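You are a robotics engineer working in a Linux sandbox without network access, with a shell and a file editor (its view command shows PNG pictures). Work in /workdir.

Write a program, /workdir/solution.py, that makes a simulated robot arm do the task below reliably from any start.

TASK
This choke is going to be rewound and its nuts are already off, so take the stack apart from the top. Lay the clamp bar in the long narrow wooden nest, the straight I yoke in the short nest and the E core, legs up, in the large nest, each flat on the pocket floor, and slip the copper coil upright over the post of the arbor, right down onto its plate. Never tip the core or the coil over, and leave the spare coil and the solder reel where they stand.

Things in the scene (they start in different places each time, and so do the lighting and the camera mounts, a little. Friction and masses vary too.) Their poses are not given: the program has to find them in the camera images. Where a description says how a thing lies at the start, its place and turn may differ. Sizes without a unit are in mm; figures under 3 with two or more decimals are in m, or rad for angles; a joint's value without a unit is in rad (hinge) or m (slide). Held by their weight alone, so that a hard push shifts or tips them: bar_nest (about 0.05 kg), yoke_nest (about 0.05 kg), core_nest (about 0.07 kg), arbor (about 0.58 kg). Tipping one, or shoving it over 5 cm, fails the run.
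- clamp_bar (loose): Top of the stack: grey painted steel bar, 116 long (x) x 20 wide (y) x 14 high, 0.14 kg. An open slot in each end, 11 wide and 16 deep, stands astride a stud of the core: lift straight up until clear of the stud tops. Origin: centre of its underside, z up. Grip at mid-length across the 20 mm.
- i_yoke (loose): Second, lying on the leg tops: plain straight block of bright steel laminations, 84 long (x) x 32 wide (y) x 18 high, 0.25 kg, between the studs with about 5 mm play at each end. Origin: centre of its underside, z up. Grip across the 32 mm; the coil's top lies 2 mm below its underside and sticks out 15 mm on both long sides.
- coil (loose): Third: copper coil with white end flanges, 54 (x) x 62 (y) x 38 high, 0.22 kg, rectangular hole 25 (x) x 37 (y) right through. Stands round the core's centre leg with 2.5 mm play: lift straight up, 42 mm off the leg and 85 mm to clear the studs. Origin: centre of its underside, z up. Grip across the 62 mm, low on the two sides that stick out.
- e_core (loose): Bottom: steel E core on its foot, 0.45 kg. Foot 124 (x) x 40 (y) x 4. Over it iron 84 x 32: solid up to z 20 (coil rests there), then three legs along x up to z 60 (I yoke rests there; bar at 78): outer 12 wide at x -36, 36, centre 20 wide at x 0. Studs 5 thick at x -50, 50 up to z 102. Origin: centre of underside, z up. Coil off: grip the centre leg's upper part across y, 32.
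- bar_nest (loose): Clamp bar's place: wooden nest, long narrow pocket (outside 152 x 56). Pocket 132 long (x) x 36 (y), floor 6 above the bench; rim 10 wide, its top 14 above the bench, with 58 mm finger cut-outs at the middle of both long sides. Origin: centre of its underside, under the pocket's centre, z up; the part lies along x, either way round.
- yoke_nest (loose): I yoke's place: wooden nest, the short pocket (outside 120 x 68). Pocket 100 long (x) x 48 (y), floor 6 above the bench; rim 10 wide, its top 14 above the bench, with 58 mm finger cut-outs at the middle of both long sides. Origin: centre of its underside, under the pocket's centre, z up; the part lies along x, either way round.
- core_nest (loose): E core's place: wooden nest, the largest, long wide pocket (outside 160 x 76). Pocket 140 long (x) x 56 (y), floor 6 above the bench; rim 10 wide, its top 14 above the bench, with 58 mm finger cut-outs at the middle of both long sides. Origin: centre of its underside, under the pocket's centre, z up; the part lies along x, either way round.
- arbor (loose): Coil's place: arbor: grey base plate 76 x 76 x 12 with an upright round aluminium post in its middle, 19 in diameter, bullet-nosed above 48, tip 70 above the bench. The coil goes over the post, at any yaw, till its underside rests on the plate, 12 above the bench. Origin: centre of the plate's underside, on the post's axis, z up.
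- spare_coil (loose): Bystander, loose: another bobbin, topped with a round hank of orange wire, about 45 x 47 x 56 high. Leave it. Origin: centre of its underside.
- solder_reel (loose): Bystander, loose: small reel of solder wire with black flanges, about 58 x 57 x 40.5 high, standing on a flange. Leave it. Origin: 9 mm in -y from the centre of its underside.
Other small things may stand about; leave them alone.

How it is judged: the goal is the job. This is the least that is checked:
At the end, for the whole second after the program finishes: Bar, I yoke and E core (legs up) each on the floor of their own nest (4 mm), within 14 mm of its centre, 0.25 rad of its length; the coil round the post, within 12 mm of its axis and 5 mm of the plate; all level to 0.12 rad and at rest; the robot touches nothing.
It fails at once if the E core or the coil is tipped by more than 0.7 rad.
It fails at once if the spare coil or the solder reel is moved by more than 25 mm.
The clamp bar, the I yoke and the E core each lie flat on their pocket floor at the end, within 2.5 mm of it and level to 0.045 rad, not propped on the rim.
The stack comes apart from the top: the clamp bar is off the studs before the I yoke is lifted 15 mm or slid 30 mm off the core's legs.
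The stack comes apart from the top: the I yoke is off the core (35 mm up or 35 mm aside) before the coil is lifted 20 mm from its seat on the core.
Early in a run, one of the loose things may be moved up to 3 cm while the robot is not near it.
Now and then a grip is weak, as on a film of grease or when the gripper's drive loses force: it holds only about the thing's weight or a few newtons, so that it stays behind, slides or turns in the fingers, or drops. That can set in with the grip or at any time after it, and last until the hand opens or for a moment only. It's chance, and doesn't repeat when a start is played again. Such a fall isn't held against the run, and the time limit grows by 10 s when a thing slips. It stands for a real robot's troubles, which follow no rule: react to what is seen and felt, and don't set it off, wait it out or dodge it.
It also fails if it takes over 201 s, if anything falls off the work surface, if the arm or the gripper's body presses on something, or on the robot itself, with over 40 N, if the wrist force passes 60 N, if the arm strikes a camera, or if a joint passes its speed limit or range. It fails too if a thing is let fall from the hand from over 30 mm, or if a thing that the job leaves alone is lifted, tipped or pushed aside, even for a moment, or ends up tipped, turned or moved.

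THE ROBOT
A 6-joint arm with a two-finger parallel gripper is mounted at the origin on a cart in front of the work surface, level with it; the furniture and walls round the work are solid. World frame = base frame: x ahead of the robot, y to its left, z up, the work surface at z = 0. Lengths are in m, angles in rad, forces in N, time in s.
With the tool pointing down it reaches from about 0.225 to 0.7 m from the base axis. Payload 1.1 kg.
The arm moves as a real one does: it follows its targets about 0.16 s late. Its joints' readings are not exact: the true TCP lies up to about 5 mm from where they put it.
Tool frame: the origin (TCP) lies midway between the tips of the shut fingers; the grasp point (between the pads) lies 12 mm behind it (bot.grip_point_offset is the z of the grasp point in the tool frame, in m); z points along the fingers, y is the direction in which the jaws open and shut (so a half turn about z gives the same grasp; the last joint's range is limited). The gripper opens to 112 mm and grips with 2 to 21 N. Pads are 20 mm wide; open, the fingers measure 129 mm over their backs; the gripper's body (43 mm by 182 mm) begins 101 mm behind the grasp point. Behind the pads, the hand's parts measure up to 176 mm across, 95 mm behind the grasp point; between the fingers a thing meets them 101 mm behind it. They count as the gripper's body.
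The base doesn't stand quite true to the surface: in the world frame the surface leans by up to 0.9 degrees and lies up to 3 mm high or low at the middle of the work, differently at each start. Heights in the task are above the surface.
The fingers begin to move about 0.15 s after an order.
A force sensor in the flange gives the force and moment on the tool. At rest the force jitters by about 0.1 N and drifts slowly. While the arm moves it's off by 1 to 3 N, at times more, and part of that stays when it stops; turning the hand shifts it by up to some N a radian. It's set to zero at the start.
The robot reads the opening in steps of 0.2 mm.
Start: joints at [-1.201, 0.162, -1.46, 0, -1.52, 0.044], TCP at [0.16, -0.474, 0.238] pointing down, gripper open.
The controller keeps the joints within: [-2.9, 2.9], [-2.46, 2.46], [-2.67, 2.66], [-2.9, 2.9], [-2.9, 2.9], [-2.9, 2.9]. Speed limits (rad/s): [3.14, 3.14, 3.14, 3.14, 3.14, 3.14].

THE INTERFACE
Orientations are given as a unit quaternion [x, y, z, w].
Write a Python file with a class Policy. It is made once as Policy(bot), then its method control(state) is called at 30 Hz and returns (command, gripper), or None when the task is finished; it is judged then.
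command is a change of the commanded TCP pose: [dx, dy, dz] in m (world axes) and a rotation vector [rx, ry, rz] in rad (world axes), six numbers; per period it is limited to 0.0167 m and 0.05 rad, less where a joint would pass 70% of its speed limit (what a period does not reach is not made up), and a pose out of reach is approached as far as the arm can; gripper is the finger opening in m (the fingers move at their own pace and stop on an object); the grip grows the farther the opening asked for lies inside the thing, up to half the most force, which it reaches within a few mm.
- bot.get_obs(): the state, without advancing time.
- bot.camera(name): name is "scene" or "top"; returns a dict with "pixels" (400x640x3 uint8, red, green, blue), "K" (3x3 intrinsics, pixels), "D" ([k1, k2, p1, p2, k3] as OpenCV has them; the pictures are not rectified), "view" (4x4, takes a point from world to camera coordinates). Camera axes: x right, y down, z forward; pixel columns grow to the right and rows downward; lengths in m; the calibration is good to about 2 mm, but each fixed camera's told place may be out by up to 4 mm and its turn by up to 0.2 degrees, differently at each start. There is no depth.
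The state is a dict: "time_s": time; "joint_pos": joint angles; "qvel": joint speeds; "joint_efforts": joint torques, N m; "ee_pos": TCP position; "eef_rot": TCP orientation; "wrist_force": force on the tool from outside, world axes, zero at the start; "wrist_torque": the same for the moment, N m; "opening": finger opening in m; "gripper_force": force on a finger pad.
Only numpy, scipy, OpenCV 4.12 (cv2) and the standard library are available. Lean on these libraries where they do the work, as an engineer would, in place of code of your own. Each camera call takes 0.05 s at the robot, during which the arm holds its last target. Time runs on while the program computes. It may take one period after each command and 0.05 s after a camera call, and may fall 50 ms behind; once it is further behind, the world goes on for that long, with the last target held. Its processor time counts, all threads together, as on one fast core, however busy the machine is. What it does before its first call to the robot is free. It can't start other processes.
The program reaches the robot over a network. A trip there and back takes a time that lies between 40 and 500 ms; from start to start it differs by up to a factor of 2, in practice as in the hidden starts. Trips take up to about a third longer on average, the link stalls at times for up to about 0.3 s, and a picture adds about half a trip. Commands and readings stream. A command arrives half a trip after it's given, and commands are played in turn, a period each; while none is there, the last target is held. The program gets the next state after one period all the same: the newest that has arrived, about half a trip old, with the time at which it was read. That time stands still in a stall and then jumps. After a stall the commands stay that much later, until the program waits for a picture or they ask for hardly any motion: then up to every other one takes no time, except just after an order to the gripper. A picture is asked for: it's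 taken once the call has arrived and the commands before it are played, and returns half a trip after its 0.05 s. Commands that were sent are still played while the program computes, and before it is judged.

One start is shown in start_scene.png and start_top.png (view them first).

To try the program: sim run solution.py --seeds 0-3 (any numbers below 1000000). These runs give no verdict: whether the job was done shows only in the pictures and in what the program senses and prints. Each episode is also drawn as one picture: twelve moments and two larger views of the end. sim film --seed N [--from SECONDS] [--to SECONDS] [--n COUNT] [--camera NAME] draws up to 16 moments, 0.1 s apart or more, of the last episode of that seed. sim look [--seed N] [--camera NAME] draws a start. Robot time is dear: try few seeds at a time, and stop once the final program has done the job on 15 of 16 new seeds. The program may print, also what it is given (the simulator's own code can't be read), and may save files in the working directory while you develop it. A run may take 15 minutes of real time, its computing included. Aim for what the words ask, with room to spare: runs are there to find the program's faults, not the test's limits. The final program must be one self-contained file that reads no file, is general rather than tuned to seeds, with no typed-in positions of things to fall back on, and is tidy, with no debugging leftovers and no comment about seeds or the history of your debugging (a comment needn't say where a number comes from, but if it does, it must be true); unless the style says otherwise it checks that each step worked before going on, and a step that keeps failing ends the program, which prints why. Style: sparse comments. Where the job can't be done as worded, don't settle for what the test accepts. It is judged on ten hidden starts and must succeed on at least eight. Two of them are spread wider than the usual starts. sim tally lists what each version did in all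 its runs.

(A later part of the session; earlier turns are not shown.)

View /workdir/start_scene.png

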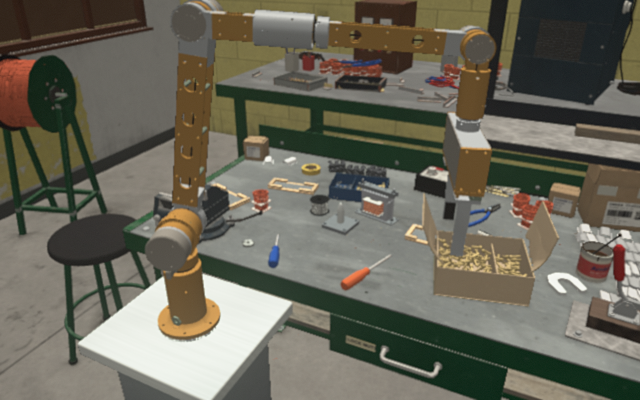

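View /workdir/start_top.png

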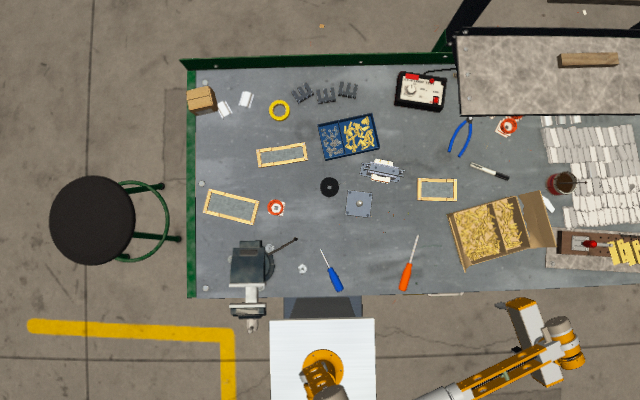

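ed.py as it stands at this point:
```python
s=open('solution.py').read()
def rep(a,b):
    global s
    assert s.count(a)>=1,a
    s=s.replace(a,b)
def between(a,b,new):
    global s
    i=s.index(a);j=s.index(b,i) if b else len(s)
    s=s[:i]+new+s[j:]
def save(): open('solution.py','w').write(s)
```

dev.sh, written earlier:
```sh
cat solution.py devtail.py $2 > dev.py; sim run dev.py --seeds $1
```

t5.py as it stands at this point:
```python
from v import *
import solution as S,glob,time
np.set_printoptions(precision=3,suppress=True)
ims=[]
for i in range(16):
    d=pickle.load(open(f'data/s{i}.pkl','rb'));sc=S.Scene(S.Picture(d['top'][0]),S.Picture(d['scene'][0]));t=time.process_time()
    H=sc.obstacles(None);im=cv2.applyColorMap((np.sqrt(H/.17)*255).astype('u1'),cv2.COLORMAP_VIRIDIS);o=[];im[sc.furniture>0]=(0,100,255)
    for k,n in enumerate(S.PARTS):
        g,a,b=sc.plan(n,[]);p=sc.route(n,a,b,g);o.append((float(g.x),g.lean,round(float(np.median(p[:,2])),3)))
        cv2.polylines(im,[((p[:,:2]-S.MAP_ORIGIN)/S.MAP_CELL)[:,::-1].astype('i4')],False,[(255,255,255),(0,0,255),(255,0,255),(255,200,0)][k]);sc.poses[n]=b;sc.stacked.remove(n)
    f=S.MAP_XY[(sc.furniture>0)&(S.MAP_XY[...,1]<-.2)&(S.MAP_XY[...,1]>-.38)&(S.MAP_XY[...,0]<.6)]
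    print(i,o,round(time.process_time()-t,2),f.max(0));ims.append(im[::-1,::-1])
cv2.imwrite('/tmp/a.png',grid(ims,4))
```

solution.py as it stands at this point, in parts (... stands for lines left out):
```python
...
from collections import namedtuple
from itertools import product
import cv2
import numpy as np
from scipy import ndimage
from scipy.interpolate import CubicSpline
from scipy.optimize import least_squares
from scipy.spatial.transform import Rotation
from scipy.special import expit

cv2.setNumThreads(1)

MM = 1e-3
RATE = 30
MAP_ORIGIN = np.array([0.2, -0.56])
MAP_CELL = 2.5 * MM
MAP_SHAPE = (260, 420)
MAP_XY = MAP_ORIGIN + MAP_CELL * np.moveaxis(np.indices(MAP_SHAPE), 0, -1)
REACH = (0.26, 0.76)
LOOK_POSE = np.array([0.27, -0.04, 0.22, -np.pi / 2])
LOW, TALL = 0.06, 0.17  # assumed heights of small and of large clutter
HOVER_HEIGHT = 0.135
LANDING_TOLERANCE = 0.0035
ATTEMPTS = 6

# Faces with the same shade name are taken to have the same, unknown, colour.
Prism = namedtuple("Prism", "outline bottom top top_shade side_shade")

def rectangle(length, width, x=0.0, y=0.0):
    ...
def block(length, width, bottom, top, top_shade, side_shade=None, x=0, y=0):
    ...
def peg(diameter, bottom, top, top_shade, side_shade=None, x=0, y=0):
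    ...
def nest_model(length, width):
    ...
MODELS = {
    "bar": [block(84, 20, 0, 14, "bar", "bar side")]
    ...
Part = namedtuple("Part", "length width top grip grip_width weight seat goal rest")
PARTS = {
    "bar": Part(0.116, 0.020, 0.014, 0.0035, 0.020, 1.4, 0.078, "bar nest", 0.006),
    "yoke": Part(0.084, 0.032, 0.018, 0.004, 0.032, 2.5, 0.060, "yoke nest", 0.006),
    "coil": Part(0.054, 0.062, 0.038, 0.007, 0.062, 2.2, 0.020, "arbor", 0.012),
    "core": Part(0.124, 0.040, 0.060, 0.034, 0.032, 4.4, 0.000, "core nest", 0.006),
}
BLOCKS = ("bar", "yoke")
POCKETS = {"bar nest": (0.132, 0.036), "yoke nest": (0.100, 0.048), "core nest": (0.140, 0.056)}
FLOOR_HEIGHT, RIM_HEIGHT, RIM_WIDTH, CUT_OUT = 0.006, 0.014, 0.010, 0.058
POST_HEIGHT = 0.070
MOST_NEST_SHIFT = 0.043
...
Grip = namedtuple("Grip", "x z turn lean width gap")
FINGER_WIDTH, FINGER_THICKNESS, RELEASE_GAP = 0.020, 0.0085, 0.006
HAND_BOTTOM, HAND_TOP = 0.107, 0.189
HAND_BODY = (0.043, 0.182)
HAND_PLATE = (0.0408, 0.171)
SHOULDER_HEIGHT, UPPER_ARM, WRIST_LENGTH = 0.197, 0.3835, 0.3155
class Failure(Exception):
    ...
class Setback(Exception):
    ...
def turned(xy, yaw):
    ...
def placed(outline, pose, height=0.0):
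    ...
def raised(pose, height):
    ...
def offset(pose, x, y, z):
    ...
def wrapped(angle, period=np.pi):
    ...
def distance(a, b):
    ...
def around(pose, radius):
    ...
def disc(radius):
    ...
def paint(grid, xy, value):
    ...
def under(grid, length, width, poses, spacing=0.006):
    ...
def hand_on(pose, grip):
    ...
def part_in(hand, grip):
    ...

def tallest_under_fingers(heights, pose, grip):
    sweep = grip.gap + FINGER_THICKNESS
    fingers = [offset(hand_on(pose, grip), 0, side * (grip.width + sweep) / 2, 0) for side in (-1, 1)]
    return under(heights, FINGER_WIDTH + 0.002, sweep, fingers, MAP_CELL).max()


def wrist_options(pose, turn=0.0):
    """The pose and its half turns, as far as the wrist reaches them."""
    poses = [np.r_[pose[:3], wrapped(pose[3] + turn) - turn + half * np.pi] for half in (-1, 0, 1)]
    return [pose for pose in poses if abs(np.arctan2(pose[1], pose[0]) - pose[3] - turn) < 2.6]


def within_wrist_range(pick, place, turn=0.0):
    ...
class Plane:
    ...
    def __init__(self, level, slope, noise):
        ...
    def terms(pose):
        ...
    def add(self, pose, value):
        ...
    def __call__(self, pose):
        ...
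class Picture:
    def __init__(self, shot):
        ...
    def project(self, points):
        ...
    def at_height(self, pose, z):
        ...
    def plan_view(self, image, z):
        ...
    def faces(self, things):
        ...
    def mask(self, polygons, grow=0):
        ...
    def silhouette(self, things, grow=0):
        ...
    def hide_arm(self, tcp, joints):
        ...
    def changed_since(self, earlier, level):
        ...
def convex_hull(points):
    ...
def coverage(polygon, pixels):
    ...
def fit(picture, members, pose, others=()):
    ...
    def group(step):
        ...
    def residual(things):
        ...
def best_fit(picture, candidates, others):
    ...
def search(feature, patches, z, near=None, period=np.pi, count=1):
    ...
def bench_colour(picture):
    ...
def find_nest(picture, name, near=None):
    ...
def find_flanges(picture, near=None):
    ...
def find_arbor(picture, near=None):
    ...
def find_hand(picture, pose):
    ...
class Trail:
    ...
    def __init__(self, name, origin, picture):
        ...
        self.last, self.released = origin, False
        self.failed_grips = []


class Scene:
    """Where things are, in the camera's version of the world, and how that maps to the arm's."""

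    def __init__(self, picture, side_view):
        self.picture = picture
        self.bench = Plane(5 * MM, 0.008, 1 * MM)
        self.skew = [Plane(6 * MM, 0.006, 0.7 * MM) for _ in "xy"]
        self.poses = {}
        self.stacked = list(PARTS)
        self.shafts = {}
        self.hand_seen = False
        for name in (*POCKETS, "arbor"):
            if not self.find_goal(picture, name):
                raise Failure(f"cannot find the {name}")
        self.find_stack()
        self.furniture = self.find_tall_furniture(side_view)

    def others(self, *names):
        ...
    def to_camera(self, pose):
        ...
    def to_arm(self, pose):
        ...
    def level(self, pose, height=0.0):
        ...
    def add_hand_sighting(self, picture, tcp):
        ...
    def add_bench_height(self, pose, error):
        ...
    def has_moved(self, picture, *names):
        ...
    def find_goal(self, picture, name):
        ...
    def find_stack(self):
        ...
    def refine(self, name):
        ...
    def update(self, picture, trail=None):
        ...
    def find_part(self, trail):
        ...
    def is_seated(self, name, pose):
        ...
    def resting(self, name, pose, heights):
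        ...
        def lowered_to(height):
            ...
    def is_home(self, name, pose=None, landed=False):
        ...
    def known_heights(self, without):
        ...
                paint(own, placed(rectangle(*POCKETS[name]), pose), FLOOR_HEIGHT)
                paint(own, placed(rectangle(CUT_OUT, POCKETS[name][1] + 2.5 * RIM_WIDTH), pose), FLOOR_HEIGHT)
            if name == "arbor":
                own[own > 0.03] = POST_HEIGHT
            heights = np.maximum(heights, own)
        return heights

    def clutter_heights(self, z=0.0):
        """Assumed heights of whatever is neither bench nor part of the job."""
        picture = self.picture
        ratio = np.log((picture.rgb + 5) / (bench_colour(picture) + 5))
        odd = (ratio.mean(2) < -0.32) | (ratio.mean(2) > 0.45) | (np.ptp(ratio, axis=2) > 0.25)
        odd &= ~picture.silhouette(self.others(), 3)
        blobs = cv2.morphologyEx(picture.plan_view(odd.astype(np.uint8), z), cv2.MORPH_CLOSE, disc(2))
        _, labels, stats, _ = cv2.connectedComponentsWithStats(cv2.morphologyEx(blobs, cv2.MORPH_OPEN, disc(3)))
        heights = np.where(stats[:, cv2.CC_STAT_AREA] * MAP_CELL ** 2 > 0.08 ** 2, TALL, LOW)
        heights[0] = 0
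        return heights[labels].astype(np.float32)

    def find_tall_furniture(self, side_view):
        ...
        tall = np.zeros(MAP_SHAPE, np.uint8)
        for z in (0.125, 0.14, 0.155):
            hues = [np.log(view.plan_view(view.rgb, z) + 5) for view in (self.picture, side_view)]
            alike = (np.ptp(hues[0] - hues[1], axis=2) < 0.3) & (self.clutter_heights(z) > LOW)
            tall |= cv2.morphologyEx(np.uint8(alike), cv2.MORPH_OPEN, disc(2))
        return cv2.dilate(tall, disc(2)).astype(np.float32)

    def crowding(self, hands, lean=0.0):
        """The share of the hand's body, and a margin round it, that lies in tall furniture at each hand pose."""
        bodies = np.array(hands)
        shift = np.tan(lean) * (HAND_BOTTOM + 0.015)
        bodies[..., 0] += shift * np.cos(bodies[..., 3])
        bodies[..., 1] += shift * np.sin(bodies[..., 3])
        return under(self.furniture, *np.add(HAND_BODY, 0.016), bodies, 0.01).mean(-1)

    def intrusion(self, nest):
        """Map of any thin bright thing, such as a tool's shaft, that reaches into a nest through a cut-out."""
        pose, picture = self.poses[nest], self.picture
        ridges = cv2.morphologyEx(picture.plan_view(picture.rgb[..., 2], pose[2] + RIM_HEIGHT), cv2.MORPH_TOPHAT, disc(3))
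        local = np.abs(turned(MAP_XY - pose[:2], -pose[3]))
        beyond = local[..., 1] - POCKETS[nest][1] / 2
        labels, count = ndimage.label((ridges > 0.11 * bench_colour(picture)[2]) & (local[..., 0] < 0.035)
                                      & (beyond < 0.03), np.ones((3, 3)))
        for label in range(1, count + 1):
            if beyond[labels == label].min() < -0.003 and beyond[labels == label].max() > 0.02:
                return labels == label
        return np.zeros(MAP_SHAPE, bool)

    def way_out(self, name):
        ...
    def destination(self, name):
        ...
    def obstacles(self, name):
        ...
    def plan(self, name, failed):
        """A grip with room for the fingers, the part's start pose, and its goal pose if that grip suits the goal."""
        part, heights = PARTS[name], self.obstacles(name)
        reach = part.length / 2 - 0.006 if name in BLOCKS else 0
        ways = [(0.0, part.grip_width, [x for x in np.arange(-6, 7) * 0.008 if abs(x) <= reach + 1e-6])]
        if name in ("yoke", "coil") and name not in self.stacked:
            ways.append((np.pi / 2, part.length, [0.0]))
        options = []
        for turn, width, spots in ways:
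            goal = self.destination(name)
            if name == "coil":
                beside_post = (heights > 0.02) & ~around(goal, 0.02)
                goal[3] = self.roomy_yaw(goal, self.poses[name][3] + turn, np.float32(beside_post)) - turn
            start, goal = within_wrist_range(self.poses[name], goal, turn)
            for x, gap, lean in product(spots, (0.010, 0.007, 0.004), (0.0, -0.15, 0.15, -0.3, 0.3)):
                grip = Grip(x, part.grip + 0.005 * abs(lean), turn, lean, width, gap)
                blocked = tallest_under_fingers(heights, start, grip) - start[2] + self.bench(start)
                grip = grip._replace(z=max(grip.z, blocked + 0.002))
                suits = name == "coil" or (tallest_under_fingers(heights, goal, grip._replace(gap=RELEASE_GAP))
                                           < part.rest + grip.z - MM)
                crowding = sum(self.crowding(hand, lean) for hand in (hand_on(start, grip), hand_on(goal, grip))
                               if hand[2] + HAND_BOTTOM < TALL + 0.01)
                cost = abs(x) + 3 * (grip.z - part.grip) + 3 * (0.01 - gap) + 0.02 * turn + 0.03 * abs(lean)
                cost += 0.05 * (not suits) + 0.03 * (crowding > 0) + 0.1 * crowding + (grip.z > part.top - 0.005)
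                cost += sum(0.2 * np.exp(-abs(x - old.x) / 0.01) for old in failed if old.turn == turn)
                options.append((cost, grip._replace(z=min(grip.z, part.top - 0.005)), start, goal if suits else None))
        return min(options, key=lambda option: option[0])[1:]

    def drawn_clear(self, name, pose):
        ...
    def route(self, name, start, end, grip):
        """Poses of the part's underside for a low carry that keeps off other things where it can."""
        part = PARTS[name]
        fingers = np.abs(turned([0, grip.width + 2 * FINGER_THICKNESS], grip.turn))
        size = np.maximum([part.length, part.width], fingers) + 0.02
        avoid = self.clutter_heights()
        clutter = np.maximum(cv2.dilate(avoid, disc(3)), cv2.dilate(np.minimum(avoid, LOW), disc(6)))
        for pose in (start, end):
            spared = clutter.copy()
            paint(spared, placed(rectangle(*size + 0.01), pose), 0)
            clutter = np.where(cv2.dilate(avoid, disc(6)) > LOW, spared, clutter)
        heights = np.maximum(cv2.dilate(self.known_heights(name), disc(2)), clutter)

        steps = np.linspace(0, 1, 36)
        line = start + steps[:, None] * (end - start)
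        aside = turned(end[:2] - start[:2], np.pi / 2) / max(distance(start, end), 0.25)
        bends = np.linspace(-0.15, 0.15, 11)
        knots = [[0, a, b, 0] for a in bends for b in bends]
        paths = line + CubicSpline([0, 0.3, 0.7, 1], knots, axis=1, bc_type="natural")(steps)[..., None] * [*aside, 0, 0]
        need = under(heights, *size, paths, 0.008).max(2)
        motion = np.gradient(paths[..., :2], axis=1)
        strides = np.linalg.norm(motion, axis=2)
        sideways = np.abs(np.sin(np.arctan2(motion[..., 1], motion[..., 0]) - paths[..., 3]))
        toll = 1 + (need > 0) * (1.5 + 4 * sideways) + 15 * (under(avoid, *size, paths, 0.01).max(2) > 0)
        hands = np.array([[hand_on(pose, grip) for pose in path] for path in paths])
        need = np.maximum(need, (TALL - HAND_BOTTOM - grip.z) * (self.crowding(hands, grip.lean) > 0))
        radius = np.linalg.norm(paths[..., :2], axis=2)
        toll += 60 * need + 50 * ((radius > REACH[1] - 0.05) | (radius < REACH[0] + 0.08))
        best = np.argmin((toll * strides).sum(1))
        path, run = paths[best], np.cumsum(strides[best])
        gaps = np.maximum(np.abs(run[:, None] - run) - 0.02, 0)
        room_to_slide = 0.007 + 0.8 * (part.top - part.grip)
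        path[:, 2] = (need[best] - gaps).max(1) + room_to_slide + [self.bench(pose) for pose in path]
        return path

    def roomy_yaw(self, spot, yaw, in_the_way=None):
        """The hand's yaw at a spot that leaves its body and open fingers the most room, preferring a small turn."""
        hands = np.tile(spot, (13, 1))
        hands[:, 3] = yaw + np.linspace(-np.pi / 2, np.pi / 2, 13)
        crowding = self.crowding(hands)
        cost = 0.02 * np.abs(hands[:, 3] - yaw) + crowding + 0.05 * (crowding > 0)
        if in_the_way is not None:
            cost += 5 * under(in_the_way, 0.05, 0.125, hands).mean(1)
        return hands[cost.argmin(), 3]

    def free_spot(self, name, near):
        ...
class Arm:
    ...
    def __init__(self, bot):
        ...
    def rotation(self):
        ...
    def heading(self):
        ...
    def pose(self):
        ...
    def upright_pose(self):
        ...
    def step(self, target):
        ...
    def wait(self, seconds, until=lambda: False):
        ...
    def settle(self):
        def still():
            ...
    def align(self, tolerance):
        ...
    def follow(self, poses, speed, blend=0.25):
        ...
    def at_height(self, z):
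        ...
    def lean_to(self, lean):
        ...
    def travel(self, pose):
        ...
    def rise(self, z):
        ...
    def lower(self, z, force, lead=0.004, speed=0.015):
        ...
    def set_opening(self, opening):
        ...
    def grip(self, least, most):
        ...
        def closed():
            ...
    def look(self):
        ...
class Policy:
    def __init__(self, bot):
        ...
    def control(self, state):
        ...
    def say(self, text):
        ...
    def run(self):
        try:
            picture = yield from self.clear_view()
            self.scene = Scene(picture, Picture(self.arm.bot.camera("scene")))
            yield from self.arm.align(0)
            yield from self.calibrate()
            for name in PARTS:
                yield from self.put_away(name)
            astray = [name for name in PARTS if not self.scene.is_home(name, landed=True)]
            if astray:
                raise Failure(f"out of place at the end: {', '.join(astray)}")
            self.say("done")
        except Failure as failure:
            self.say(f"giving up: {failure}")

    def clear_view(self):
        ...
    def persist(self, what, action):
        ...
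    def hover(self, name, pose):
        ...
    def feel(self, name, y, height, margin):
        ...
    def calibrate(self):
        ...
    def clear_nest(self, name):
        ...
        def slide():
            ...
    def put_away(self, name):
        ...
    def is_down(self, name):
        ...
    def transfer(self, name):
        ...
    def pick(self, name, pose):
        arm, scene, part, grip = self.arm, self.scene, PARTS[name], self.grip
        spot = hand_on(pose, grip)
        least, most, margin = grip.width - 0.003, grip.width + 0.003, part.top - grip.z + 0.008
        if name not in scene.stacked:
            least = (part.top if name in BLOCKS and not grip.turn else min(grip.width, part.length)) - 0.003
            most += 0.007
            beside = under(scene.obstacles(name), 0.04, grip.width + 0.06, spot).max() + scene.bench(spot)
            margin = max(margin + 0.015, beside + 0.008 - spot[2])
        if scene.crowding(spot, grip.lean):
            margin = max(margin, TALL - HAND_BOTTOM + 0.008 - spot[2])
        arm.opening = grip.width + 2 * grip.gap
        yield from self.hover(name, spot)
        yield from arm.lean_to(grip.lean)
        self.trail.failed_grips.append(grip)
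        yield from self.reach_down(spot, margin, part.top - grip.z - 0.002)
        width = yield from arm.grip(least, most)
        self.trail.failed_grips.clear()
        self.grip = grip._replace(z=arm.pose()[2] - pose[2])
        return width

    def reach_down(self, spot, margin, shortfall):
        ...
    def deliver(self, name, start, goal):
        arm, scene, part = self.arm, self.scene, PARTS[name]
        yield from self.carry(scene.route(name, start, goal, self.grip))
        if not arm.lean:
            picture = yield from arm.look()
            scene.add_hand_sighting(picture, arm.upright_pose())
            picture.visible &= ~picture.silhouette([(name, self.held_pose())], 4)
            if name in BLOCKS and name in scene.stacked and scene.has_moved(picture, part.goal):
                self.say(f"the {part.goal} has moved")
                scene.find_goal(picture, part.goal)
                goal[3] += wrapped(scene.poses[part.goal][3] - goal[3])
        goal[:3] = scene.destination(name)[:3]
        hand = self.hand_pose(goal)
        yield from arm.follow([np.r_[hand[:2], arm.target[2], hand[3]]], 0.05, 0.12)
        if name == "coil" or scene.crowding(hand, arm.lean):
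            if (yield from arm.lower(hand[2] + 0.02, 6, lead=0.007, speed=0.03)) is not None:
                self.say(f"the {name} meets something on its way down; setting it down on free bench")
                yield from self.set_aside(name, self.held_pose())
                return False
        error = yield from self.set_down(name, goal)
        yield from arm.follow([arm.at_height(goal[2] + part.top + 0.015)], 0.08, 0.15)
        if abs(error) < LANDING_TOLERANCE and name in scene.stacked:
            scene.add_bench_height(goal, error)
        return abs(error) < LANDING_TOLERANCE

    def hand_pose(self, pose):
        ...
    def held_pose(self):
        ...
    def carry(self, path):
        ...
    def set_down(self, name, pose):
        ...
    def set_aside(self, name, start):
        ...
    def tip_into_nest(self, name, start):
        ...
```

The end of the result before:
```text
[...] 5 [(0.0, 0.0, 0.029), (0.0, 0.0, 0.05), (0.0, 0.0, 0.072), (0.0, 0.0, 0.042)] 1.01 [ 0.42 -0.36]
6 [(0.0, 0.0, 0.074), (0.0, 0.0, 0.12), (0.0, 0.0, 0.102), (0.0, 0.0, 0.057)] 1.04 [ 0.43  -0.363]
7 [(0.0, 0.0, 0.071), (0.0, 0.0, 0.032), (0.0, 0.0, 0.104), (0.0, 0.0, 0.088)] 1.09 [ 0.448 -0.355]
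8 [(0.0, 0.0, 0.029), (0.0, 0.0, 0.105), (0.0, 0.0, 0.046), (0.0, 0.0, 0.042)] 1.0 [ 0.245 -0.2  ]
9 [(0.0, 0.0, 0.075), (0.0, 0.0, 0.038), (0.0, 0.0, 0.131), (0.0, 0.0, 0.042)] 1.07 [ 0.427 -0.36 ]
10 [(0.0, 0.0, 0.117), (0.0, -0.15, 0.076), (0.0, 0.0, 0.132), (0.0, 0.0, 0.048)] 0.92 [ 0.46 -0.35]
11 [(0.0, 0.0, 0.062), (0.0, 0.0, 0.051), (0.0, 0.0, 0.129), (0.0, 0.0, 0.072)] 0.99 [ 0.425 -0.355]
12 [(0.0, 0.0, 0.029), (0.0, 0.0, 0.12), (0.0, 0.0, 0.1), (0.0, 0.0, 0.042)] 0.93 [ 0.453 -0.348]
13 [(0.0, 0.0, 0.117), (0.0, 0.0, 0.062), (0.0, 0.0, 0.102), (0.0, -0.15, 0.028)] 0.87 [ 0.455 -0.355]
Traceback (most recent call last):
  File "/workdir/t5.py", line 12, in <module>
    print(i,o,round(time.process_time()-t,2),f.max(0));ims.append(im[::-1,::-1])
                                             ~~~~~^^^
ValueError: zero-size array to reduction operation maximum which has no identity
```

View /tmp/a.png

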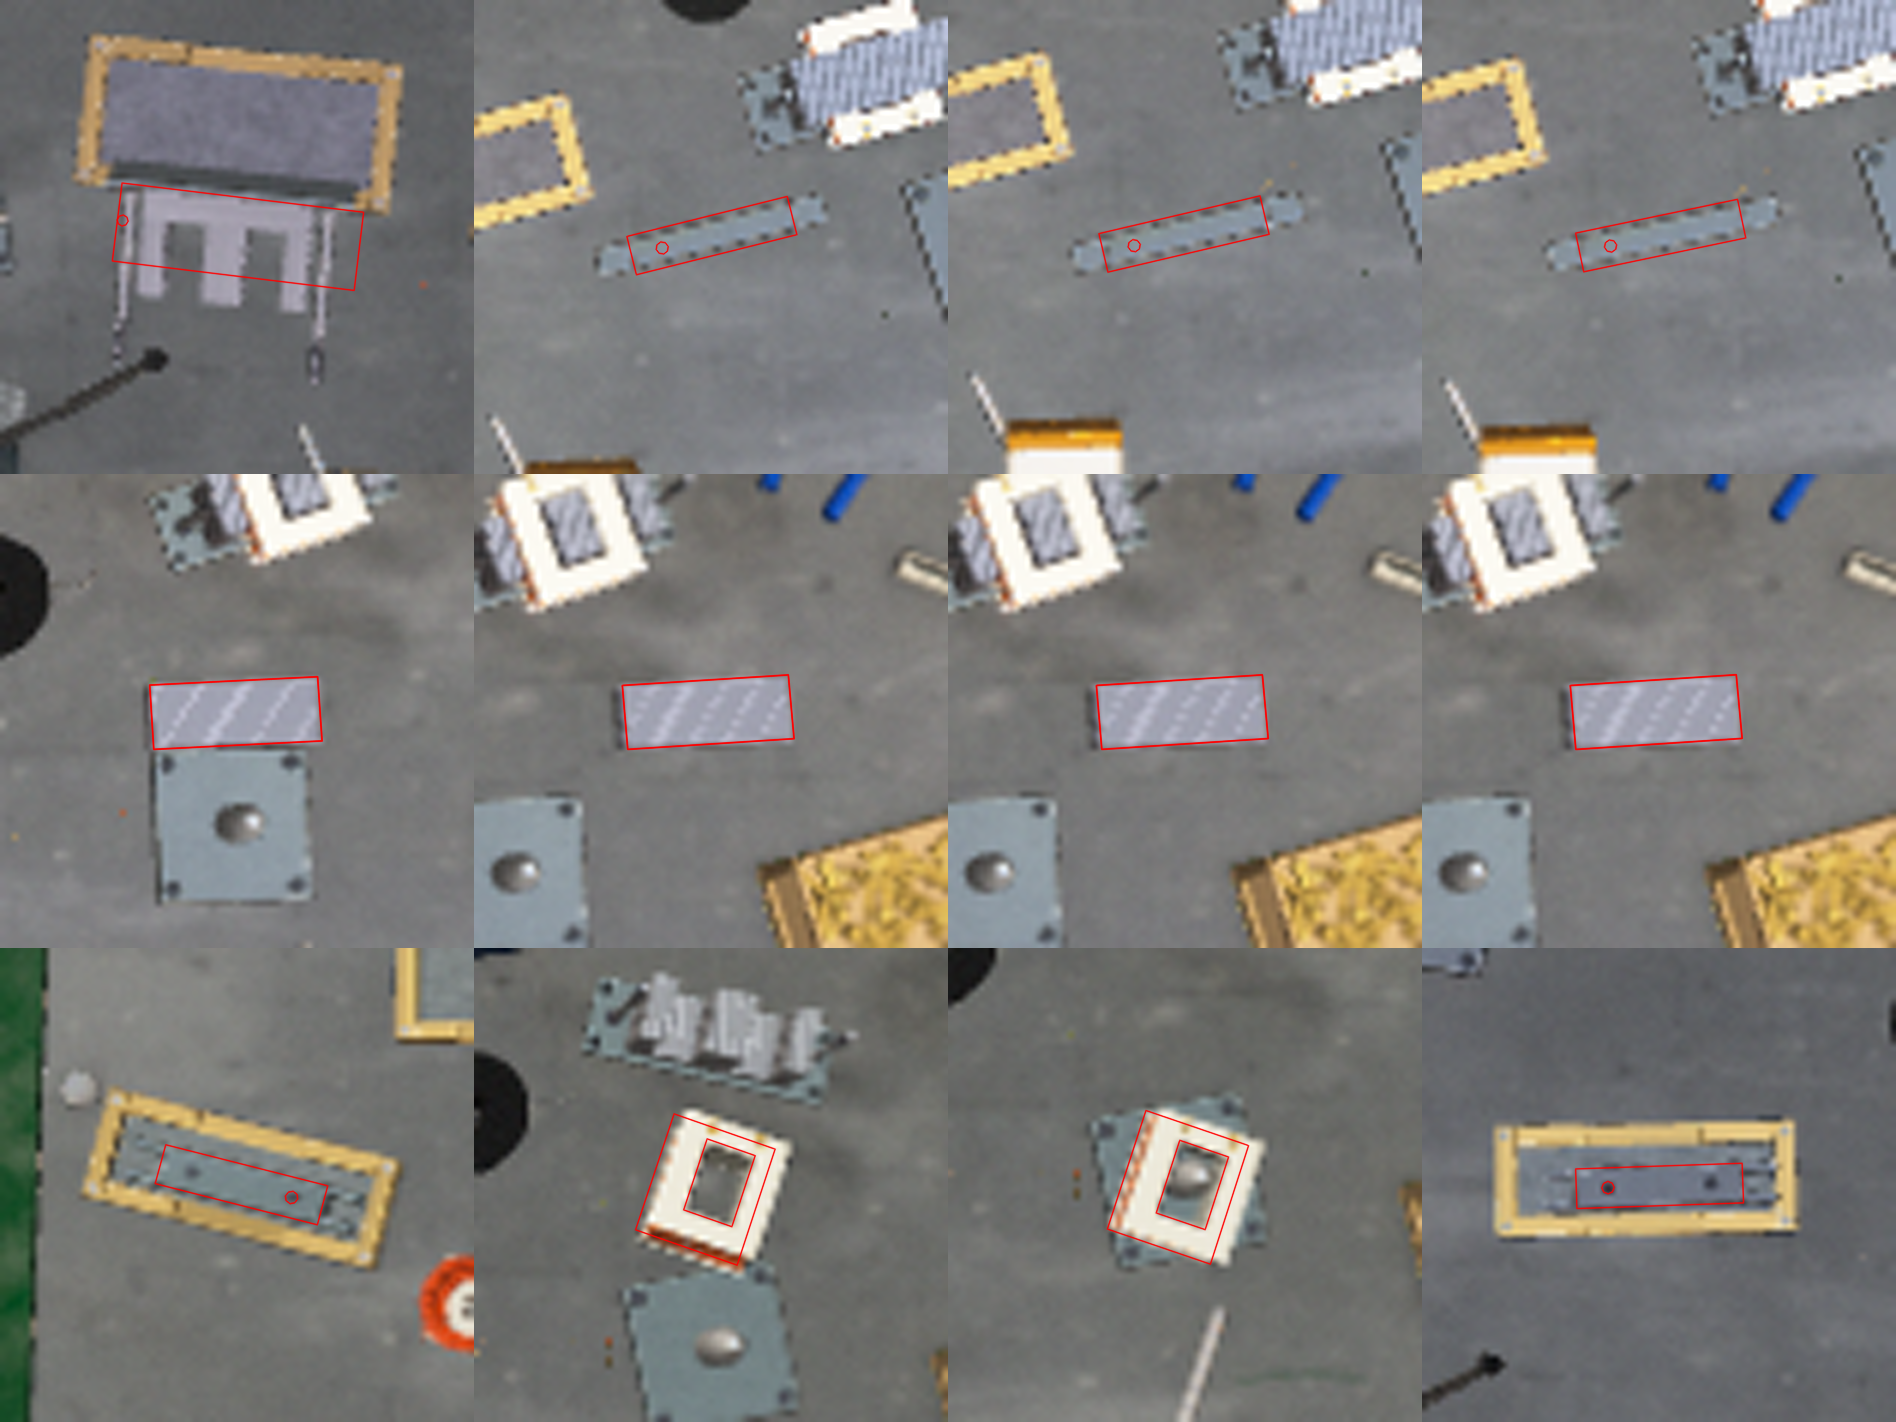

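```bash
cd /workdir; python3 - <<'E'
from ed import *
rep("def __init__(self, picture, side_view):","def __init__(self, picture):")
rep("picture = yield from self.clear_view()\n            self.scene = Scene(picture, Picture(self.arm.bot.camera(\"scene\")))","self.scene = Scene((yield from self.clear_view()))")
rep("        self.furniture = self.find_tall_furniture(side_view)\n","""        areas = np.max([self.clutter_areas(z) for z in (TALL - 0.05, TALL)], 0)
        self.bulky, self.furniture = (cv2.dilate(np.float32(areas > least), disc(2)) for least in (BULKY, FURNITURE))
""")
between("    def clutter_heights","    def crowding",'''    def clutter_areas(self, z):
        """Map at height z of whatever is neither bench nor part of the job, each piece marked with its area."""
        picture = self.picture
        ratio = np.log((picture.rgb + 5) / (bench_colour(picture) + 5))
        odd = (ratio.mean(2) < -0.32) | (ratio.mean(2) > 0.45) | (np.ptp(ratio, axis=2) > 0.25)
        odd &= ~picture.silhouette(self.others(), 3)
        blobs = cv2.morphologyEx(picture.plan_view(odd.astype(np.uint8), z), cv2.MORPH_CLOSE, disc(2))
        _, labels, stats, _ = cv2.connectedComponentsWithStats(cv2.morphologyEx(blobs, cv2.MORPH_OPEN, disc(3)))
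        return (labels > 0) * stats[labels, cv2.CC_STAT_AREA] * MAP_CELL ** 2

    def clutter_heights(self):
        areas = self.clutter_areas(0.0)
        return np.float32(np.select([areas > BULKY, areas > 0], [TALL, LOW]))

''')
between("    def crowding","    def intrusion","")
rep('''def wrist_options''','''def crowding(grid, hands, lean=0.0):
    """The share of the hand's body, with a margin, that lies over the things on a map at each hand pose."""
    bodies = np.array(hands)
    shift = np.tan(lean) * (HAND_BOTTOM + 0.015)
    bodies[..., 0] += shift * np.cos(bodies[..., 3])
    bodies[..., 1] += shift * np.sin(bodies[..., 3])
    return under(grid, *np.add(HAND_BODY, 0.012), bodies, 0.009).mean(-1)


def wrist_options''')
rep('''crowding = sum(self.crowding(hand, lean) for hand in (hand_on(start, grip), hand_on(goal, grip))
                               if hand[2] + HAND_BOTTOM < TALL + 0.01)''','''hands = [hand_on(start, grip), hand_on(goal, grip)]
                crowded = sum(crowding(self.furniture, hand, lean) for hand in hands if hand[2] + HAND_BOTTOM < TALL)''')
rep("0.03 * (crowding > 0) + 0.1 * crowding +","0.03 * (crowded > 0) + 0.3 * crowded +")
rep('''        crowding = self.crowding(hands)
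        cost = 0.02 * np.abs(hands[:, 3] - yaw) + crowding + 0.05 * (crowding > 0)
''','''        cost = 0.02 * np.abs(hands[:, 3] - yaw) + 0.5 * crowding(self.bulky, hands)
        cost += 0.1 * (crowding(self.furniture, hands) > 0)
''')
rep("self.crowding(hands, grip.lean)","crowding(self.furniture, hands, grip.lean)")
rep("scene.crowding(","crowding(scene.furniture, ")
rep("LOW, TALL = 0.06, 0.17  # assumed heights of small and of large clutter\n","""# Clutter is taken to be LOW, or TALL if its area is over BULKY; over FURNITURE it may also meet the hand's body.
LOW, TALL = 0.06, 0.175
BULKY, FURNITURE = 0.0064, 0.022
""")
rep("MAP_ORIGIN = np.array([0.2, -0.56])","MAP_ORIGIN = np.array([0.2, -0.62])");rep("(260, 420)","(260, 450)")
save()
E
sed -i "s/,S.Picture(d\['scene'\]\[0\]))/)/" t5.py; OMP_NUM_THREADS=1 python3 t5.py
```

View /tmp/a.png

```text
0 [(0.0, 0.15, 0.029), (0.0, 0.0, 0.041), (0.0, 0.0, 0.056), (0.0, 0.0, 0.046)] 1.46 [ 0.468 -0.34 ]
1 [(0.0, 0.0, 0.029), (0.0, 0.0, 0.062), (0.0, 0.0, 0.102), (0.0, 0.0, 0.042)] 1.43 [ 0.47  -0.335]
2 [(0.0, 0.0, 0.117), (0.0, 0.0, 0.118), (0.0, 0.3, 0.088), (0.0, 0.0, 0.048)] 1.35 [ 0.468 -0.342]
3 [(0.0, 0.0, 0.062), (0.0, 0.0, 0.12), (0.0, 0.15, 0.052), (0.0, 0.0, 0.048)] 1.43 [ 0.463 -0.345]
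4 [(0.0, 0.0, 0.029), (0.0, 0.0, 0.12), (0.0, 0.0, 0.095), (0.0, 0.0, 0.072)] 1.4 [ 0.468 -0.337]
5 [(0.0, 0.0, 0.029), (0.0, 0.0, 0.05), (0.0, 0.0, 0.072), (0.0, 0.0, 0.042)] 1.48 [ 0.465 -0.34 ]
6 [(0.0, 0.0, 0.074), (0.0, 0.0, 0.12), (0.0, 0.0, 0.102), (0.0, 0.0, 0.042)] 1.45 [ 0.468 -0.345]
7 [(0.0, 0.0, 0.071), (0.0, 0.0, 0.032), (0.0, 0.0, 0.104), (0.0, 0.0, 0.088)] 1.38 [ 0.468 -0.34 ]
8 [(0.0, 0.0, 0.029), (-0.016, 0.15, 0.105), (0.0, -0.3, 0.069), (0.0, 0.0, 0.042)] 1.35 [ 0.465 -0.203]
9 [(0.0, 0.0, 0.075), (0.0, 0.15, 0.038), (0.0, 0.0, 0.134), (0.0, 0.0, 0.042)] 1.26 [ 0.47 -0.34]
10 [(0.0, 0.0, 0.117), (0.0, 0.0, 0.038), (0.0, 0.0, 0.132), (0.0, 0.0, 0.048)] 1.3 [ 0.47 -0.34]
11 [(0.0, 0.3, 0.062), (0.0, 0.0, 0.032), (0.0, 0.0, 0.129), (0.0, 0.0, 0.072)] 1.26 [ 0.46 -0.34]
12 [(0.0, 0.0, 0.03), (0.0, 0.0, 0.12), (0.0, 0.0, 0.1), (0.0, 0.0, 0.042)] 1.25 [ 0.465 -0.34 ]
13 [(0.0, 0.0, 0.119), (0.0, 0.0, 0.062), (0.0, 0.0, 0.102), (0.0, 0.0, 0.028)] 1.27 [ 0.475 -0.342]
14 [(0.0, 0.0, 0.046), (0.0, 0.3, 0.038), (0.0, 0.0, 0.108), (0.0, 0.0, 0.048)] 1.38 [ 0.463 -0.337]
15 [(0.0, 0.0, 0.029), (0.0, 0.0, 0.12), (0.0, 0.0, 0.092), (0.0, 0.0, 0.052)] 1.4 [ 0.465 -0.34 ]
```

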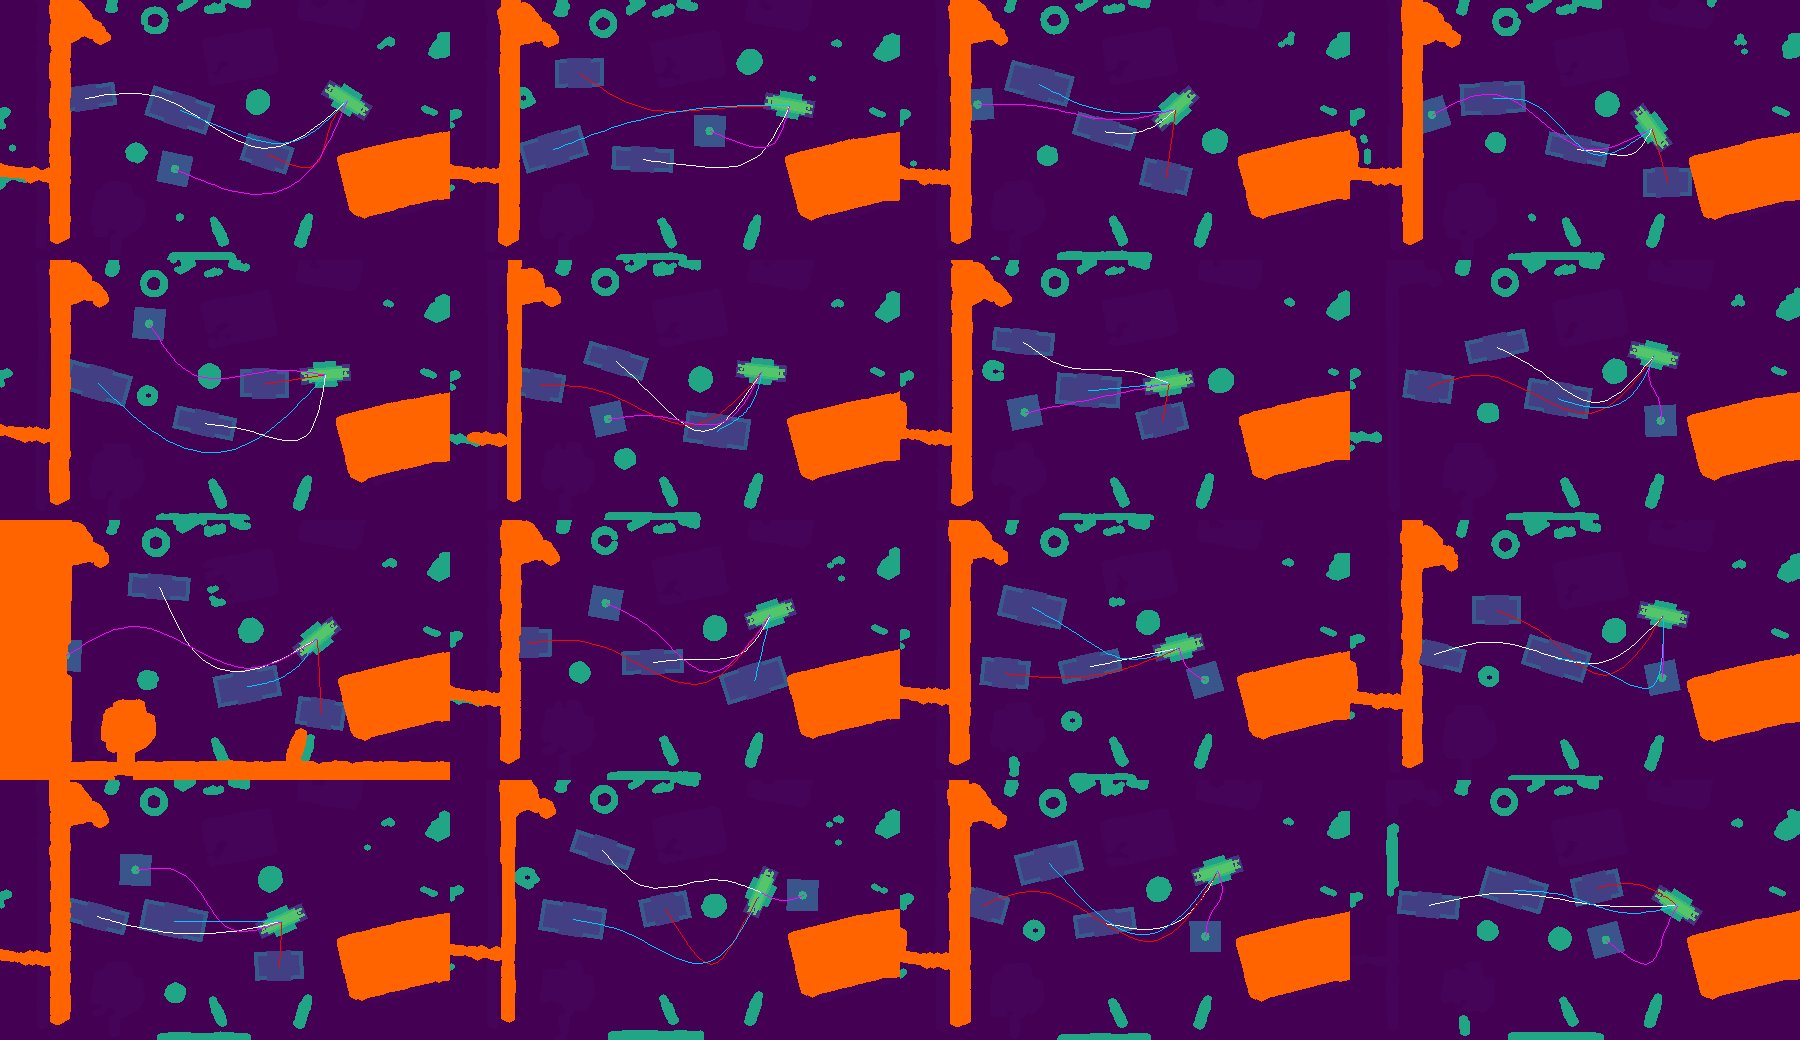

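```bash
cd /workdir; python3 - <<'E'
from ed import *
rep('''        return (labels > 0) * stats[labels, cv2.CC_STAT_AREA] * MAP_CELL ** 2
''','''        areas = stats[:, cv2.CC_STAT_AREA] * MAP_CELL ** 2
        bench_edge = stats[:, cv2.CC_STAT_HEIGHT] * MAP_CELL > 0.4
        areas[bench_edge] = 2 * BULKY
        return (labels > 0) * areas[labels]
''')
rep("+ 15 * (under(avoid","+ 30 * (under(avoid")
save()
E
OMP_NUM_THREADS=1 python3 t5.py | cut -c1-110
cat > inj3.py <<'E'

_Q=Policy
class Policy(_Q):
    def __init__(s,bot): super().__init__(bot); s.done=set()
    def deliver(s,name,start,goal):
        if name in BLOCKS and name not in s.done:
            s.done.add(name); sc=s.scene; arm=s.arm
            spot=sc.free_spot(name,np.array([.42,-.1,0,start[3]])); spot[3]=goal[3]
            yield from s.carry(sc.route(name,start,spot,s.grip))
            yield from arm.follow([arm.at_height(.07)],.1)
            sg=1 if np.cos(arm.target[3]+np.pi/2)>0 else -1
            ax=np.r_[turned([1,0],arm.target[3]),0]*-sg
            for i in range(70): yield np.r_[0,0,0,ax*1.1/70]
            yield from arm.wait(.5); s.trail.last=s.held_pose(); yield from arm.set_opening(.09); yield from arm.wait(.5)
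            yield from arm.follow([arm.at_height(.15)],.1)
            for i in range(70): yield np.r_[0,0,0,-ax*1.1/70]
            print('   INJECTED side drop'); return False
        return (yield from super().deliver(name,start,goal))
E
sh dev.sh 208,237,240,163
```

```text
0 [(0.0, 0.0, 0.029), (0.0, 0.0, 0.041), (0.0, 0.0, 0.056), (0.0, 0.0, 0.046)] 1.21 [ 0.468 -0.34 ]
1 [(0.0, 0.0, 0.029), (0.0, 0.0, 0.062), (0.0, 0.0, 0.102), (0.0, 0.0, 0.042)] 1.26 [ 0.47  -0.335]
2 [(0.0, 0.0, 0.117), (0.0, 0.0, 0.118), (0.0, 0.0, 0.088), (0.0, 0.0, 0.048)] 1.31 [ 0.468 -0.342]
3 [(0.0, 0.0, 0.062), (0.0, 0.0, 0.12), (0.0, 0.0, 0.052), (0.0, 0.0, 0.048)] 1.28 [ 0.463 -0.345]
4 [(0.0, 0.0, 0.029), (0.0, 0.0, 0.12), (0.0, 0.0, 0.092), (0.0, 0.0, 0.072)] 1.23 [ 0.468 -0.337]
5 [(0.0, 0.0, 0.029), (0.0, 0.0, 0.05), (0.0, 0.0, 0.072), (0.0, 0.0, 0.042)] 1.32 [ 0.465 -0.34 ]
6 [(0.0, 0.0, 0.074), (0.0, 0.0, 0.12), (0.0, 0.0, 0.102), (0.0, 0.0, 0.042)] 1.34 [ 0.468 -0.345]
7 [(0.0, 0.0, 0.029), (0.0, 0.0, 0.032), (0.0, 0.0, 0.104), (0.0, 0.0, 0.088)] 1.33 [ 0.468 -0.34 ]
8 [(0.0, 0.0, 0.029), (0.0, 0.0, 0.105), (0.0, 0.0, 0.069), (0.0, 0.0, 0.042)] 1.32 [ 0.465 -0.342]
9 [(0.0, 0.0, 0.075), (0.0, 0.0, 0.038), (0.0, 0.0, 0.134), (0.0, 0.0, 0.042)] 1.34 [ 0.47 -0.34]
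10 [(0.0, 0.0, 0.117), (0.0, 0.0, 0.038), (0.0, 0.0, 0.132), (0.0, 0.0, 0.048)] 1.18 [ 0.47 -0.34]
11 [(0.0, 0.0, 0.029), (0.0, 0.0, 0.032), (0.0, 0.0, 0.129), (0.0, 0.0, 0.072)] 1.36 [ 0.46 -0.34]
12 [(0.0, 0.0, 0.03), (0.0, 0.0, 0.12), (0.0, 0.0, 0.1), (0.0, 0.0, 0.042)] 1.36 [ 0.465 -0.34 ]
13 [(0.0, 0.0, 0.119), (0.0, 0.0, 0.062), (0.0, 0.0, 0.102), (0.0, 0.0, 0.028)] 1.3 [ 0.475 -0.342]
14 [(0.0, 0.0, 0.046), (0.0, 0.0, 0.038), (0.0, 0.0, 0.108), (0.0, 0.0, 0.048)] 1.32 [ 0.463 -0.337]
15 [(0.0, 0.0, 0.029), (0.0, 0.0, 0.12), (0.0, 0.0, 0.092), (0.0, 0.0, 0.052)] 1.23 [ 0.465 -0.34 ]
seed 208: ran (151.07 s, 4.77 s of it while the program computed)
  peaks (forces smoothed over 0.04 s; joint_speed as a share of its limit): {'wrist_N': 11.44, 'joint_speed': 0.53}
  printed:
          bench [ 0.657 -0.263] err 3.1 pred 0.0
          moved arbor 17.3 [0.495 0.277 0.002 0.158]
          bench [0.551 0.081] err 2.7 pred 2.3
          grip bar [-0.008  0.005  0.    -0.3    0.02   0.01 ]
          moved bar 146.6 [ 0.528 -0.33   0.009 -1.261]
      53.2 s  the top of the bar is 3.9 mm from its proper height
    id 0.0268
      56.2 s  the bar is not in place
          grip bar [-0.008  0.005  0.    -0.3    0.02   0.01 ]
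          moved bar 4.6 [ 0.529 -0.325  0.009 -1.264]
      76.6 s  the bar is in place, 6.4 mm off centre
          bench [0.551 0.08 ] err 0.5 pred 4.7
          moved yoke 361.8 [ 0.551  0.081  0.011 -1.305]
      98.5 s  the yoke is in place, 0.3 mm off centre
          bench [0.495 0.277] err 0.9 pred 5.9
          moved coil 562.2 [ 0.495  0.277  0.018 -1.57 ]
     128.3 s  the coil is in place, 0.9 mm off centre
          bench [ 0.432 -0.053] err -0.1 pred 4.5
          moved core 308.1 [ 0.432 -0.051  0.01  -1.553]
     149.1 s  the core is in place, 1.5 mm off centre
     149.1 s  done
seed 237: ran (140.27 s, 5.0 s of it while the program computed)
  peaks (forces smoothed over 0.04 s; joint_speed as a share of its limit): {'wrist_N': 8.28, 'joint_speed': 0.4}
  printed:
          bench [ 0.62  -0.273] err 2.4 pred 0.0
          moved yoke nest 27.3 [0.616 0.312 0.002 1.26 ]
          bench [0.616 0.312] err 0.2 pred 1.5
          grip bar [-0.008  0.005  0.    -0.3    0.02   0.01 ]
          bench [ 0.538 -0.37 ] err 3.3 pred 2.4
          moved bar 127.9 [ 0.538 -0.37   0.01  -1.741]
      45.8 s  the bar is in place, 0.5 mm off centre
    id 0.0438
          bench [0.616 0.312] err 1.5 pred 1.6
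          moved yoke 584.6 [ 0.618  0.311  0.008 -1.879]
      70.1 s  the yoke is in place, 2.1 mm off centre
      80.7 s  coil: it slipped out of the fingers
      84.8 s  the coil is not in place
          bench [0.568 0.08 ] err 0.1 pred 3.1
          moved coil 352.9 [ 0.57   0.078  0.015 -0.91 ]
     113.4 s  the coil is in place, 2.8 mm off centre
          bench [0.684 0.125] err 0.5 pred 2.4
          moved core 400.2 [ 0.685  0.123  0.009 -1.382]
     138.2 s  the core is in place, 2.3 mm off centre
     138.2 s  done
seed 240: ran (108.75 s, 3.23 s of it while the program computed)
  peaks (forces smoothed over 0.04 s; joint_speed as a share of its limit): {'wrist_N': 10.62, 'joint_speed': 0.4}
  printed:
          bench [ 0.532 -0.165] err 3.4 pred 0.0
          moved arbor 20.6 [ 0.451 -0.054  0.003  1.506]
          bench [0.53  0.315] err -1.1 pred 2.7
          bench [0.538 0.117] err -0.7 pred 2.3
          moved bar 283.5 [ 0.536  0.117  0.008 -1.425]
      39.1 s  the bar is in place, 2.2 mm off centre
    id 0.0038
          grip yoke [-0.008   0.0055  0.     -0.3     0.032   0.01  ]
          bench [ 0.536 -0.37 ] err 0.6 pred 3.8
          moved yoke 204.8 [ 0.536 -0.37   0.01  -1.689]
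      60.3 s  the yoke is in place, 1.1 mm off centre
          bench [ 0.451 -0.054] err -0.6 pred 2.8
          moved coil 138.0 [ 0.45  -0.053  0.015 -2.318]
          moved core 2.4 [ 0.529 -0.163  0.003  0.825]
      84.3 s  the coil is in place, 1.5 mm off centre
          bench [0.53  0.316] err 0.3 pred 1.2
          moved core 478.8 [ 0.528  0.315  0.007 -1.636]
     107.0 s  the core is in place, 1.5 mm off centre
     107.0 s  done
seed 163: ran (115.62 s, 3.02 s of it while the program computed)
  peaks (forces smoothed over 0.04 s; joint_speed as a share of its limit): {'wrist_N': 9.03, 'joint_speed': 0.4}
  printed:
          bench [ 0.55  -0.317] err 2.6 pred 0.0
          moved bar nest 28.3 [0.643 0.153 0.002 1.307]
          bench [0.643 0.153] err 0.1 pred 1.8
          bench [0.643 0.153] err -0.1 pred 1.9
          moved bar 475.9 [ 0.644  0.15   0.008 -1.834]
      42.3 s  the bar is in place, 3.2 mm off centre
    id 0.0008
          grip yoke [ 0.      0.0055  0.     -0.3     0.032   0.01  ]
          bench [ 0.466 -0.18 ] err 0.6 pred 2.3
          moved yoke 158.7 [ 0.466 -0.183  0.009 -1.286]
      64.1 s  the yoke is in place, 2.4 mm off centre
          bench [0.542 0.31 ] err 1.4 pred 1.9
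          moved coil 623.6 [ 0.541  0.307  0.015 -1.421]
      93.2 s  the coil is in place, 3.1 mm off centre
          bench [ 0.558 -0.096] err -0.3 pred 2.5
          moved core 217.4 [ 0.559 -0.098  0.008 -1.373]
     113.7 s  the core is in place, 1.9 mm off centre
     113.7 s  done
seed 163 drawn, picture: /workdir/pics/film_47_163.png
seed 208 drawn, picture: /workdir/pics/film_47_208.png
seed 237 drawn, picture: /workdir/pics/film_47_237.png
seed 240 drawn, picture: /workdir/pics/film_47_240.png
4 run
```

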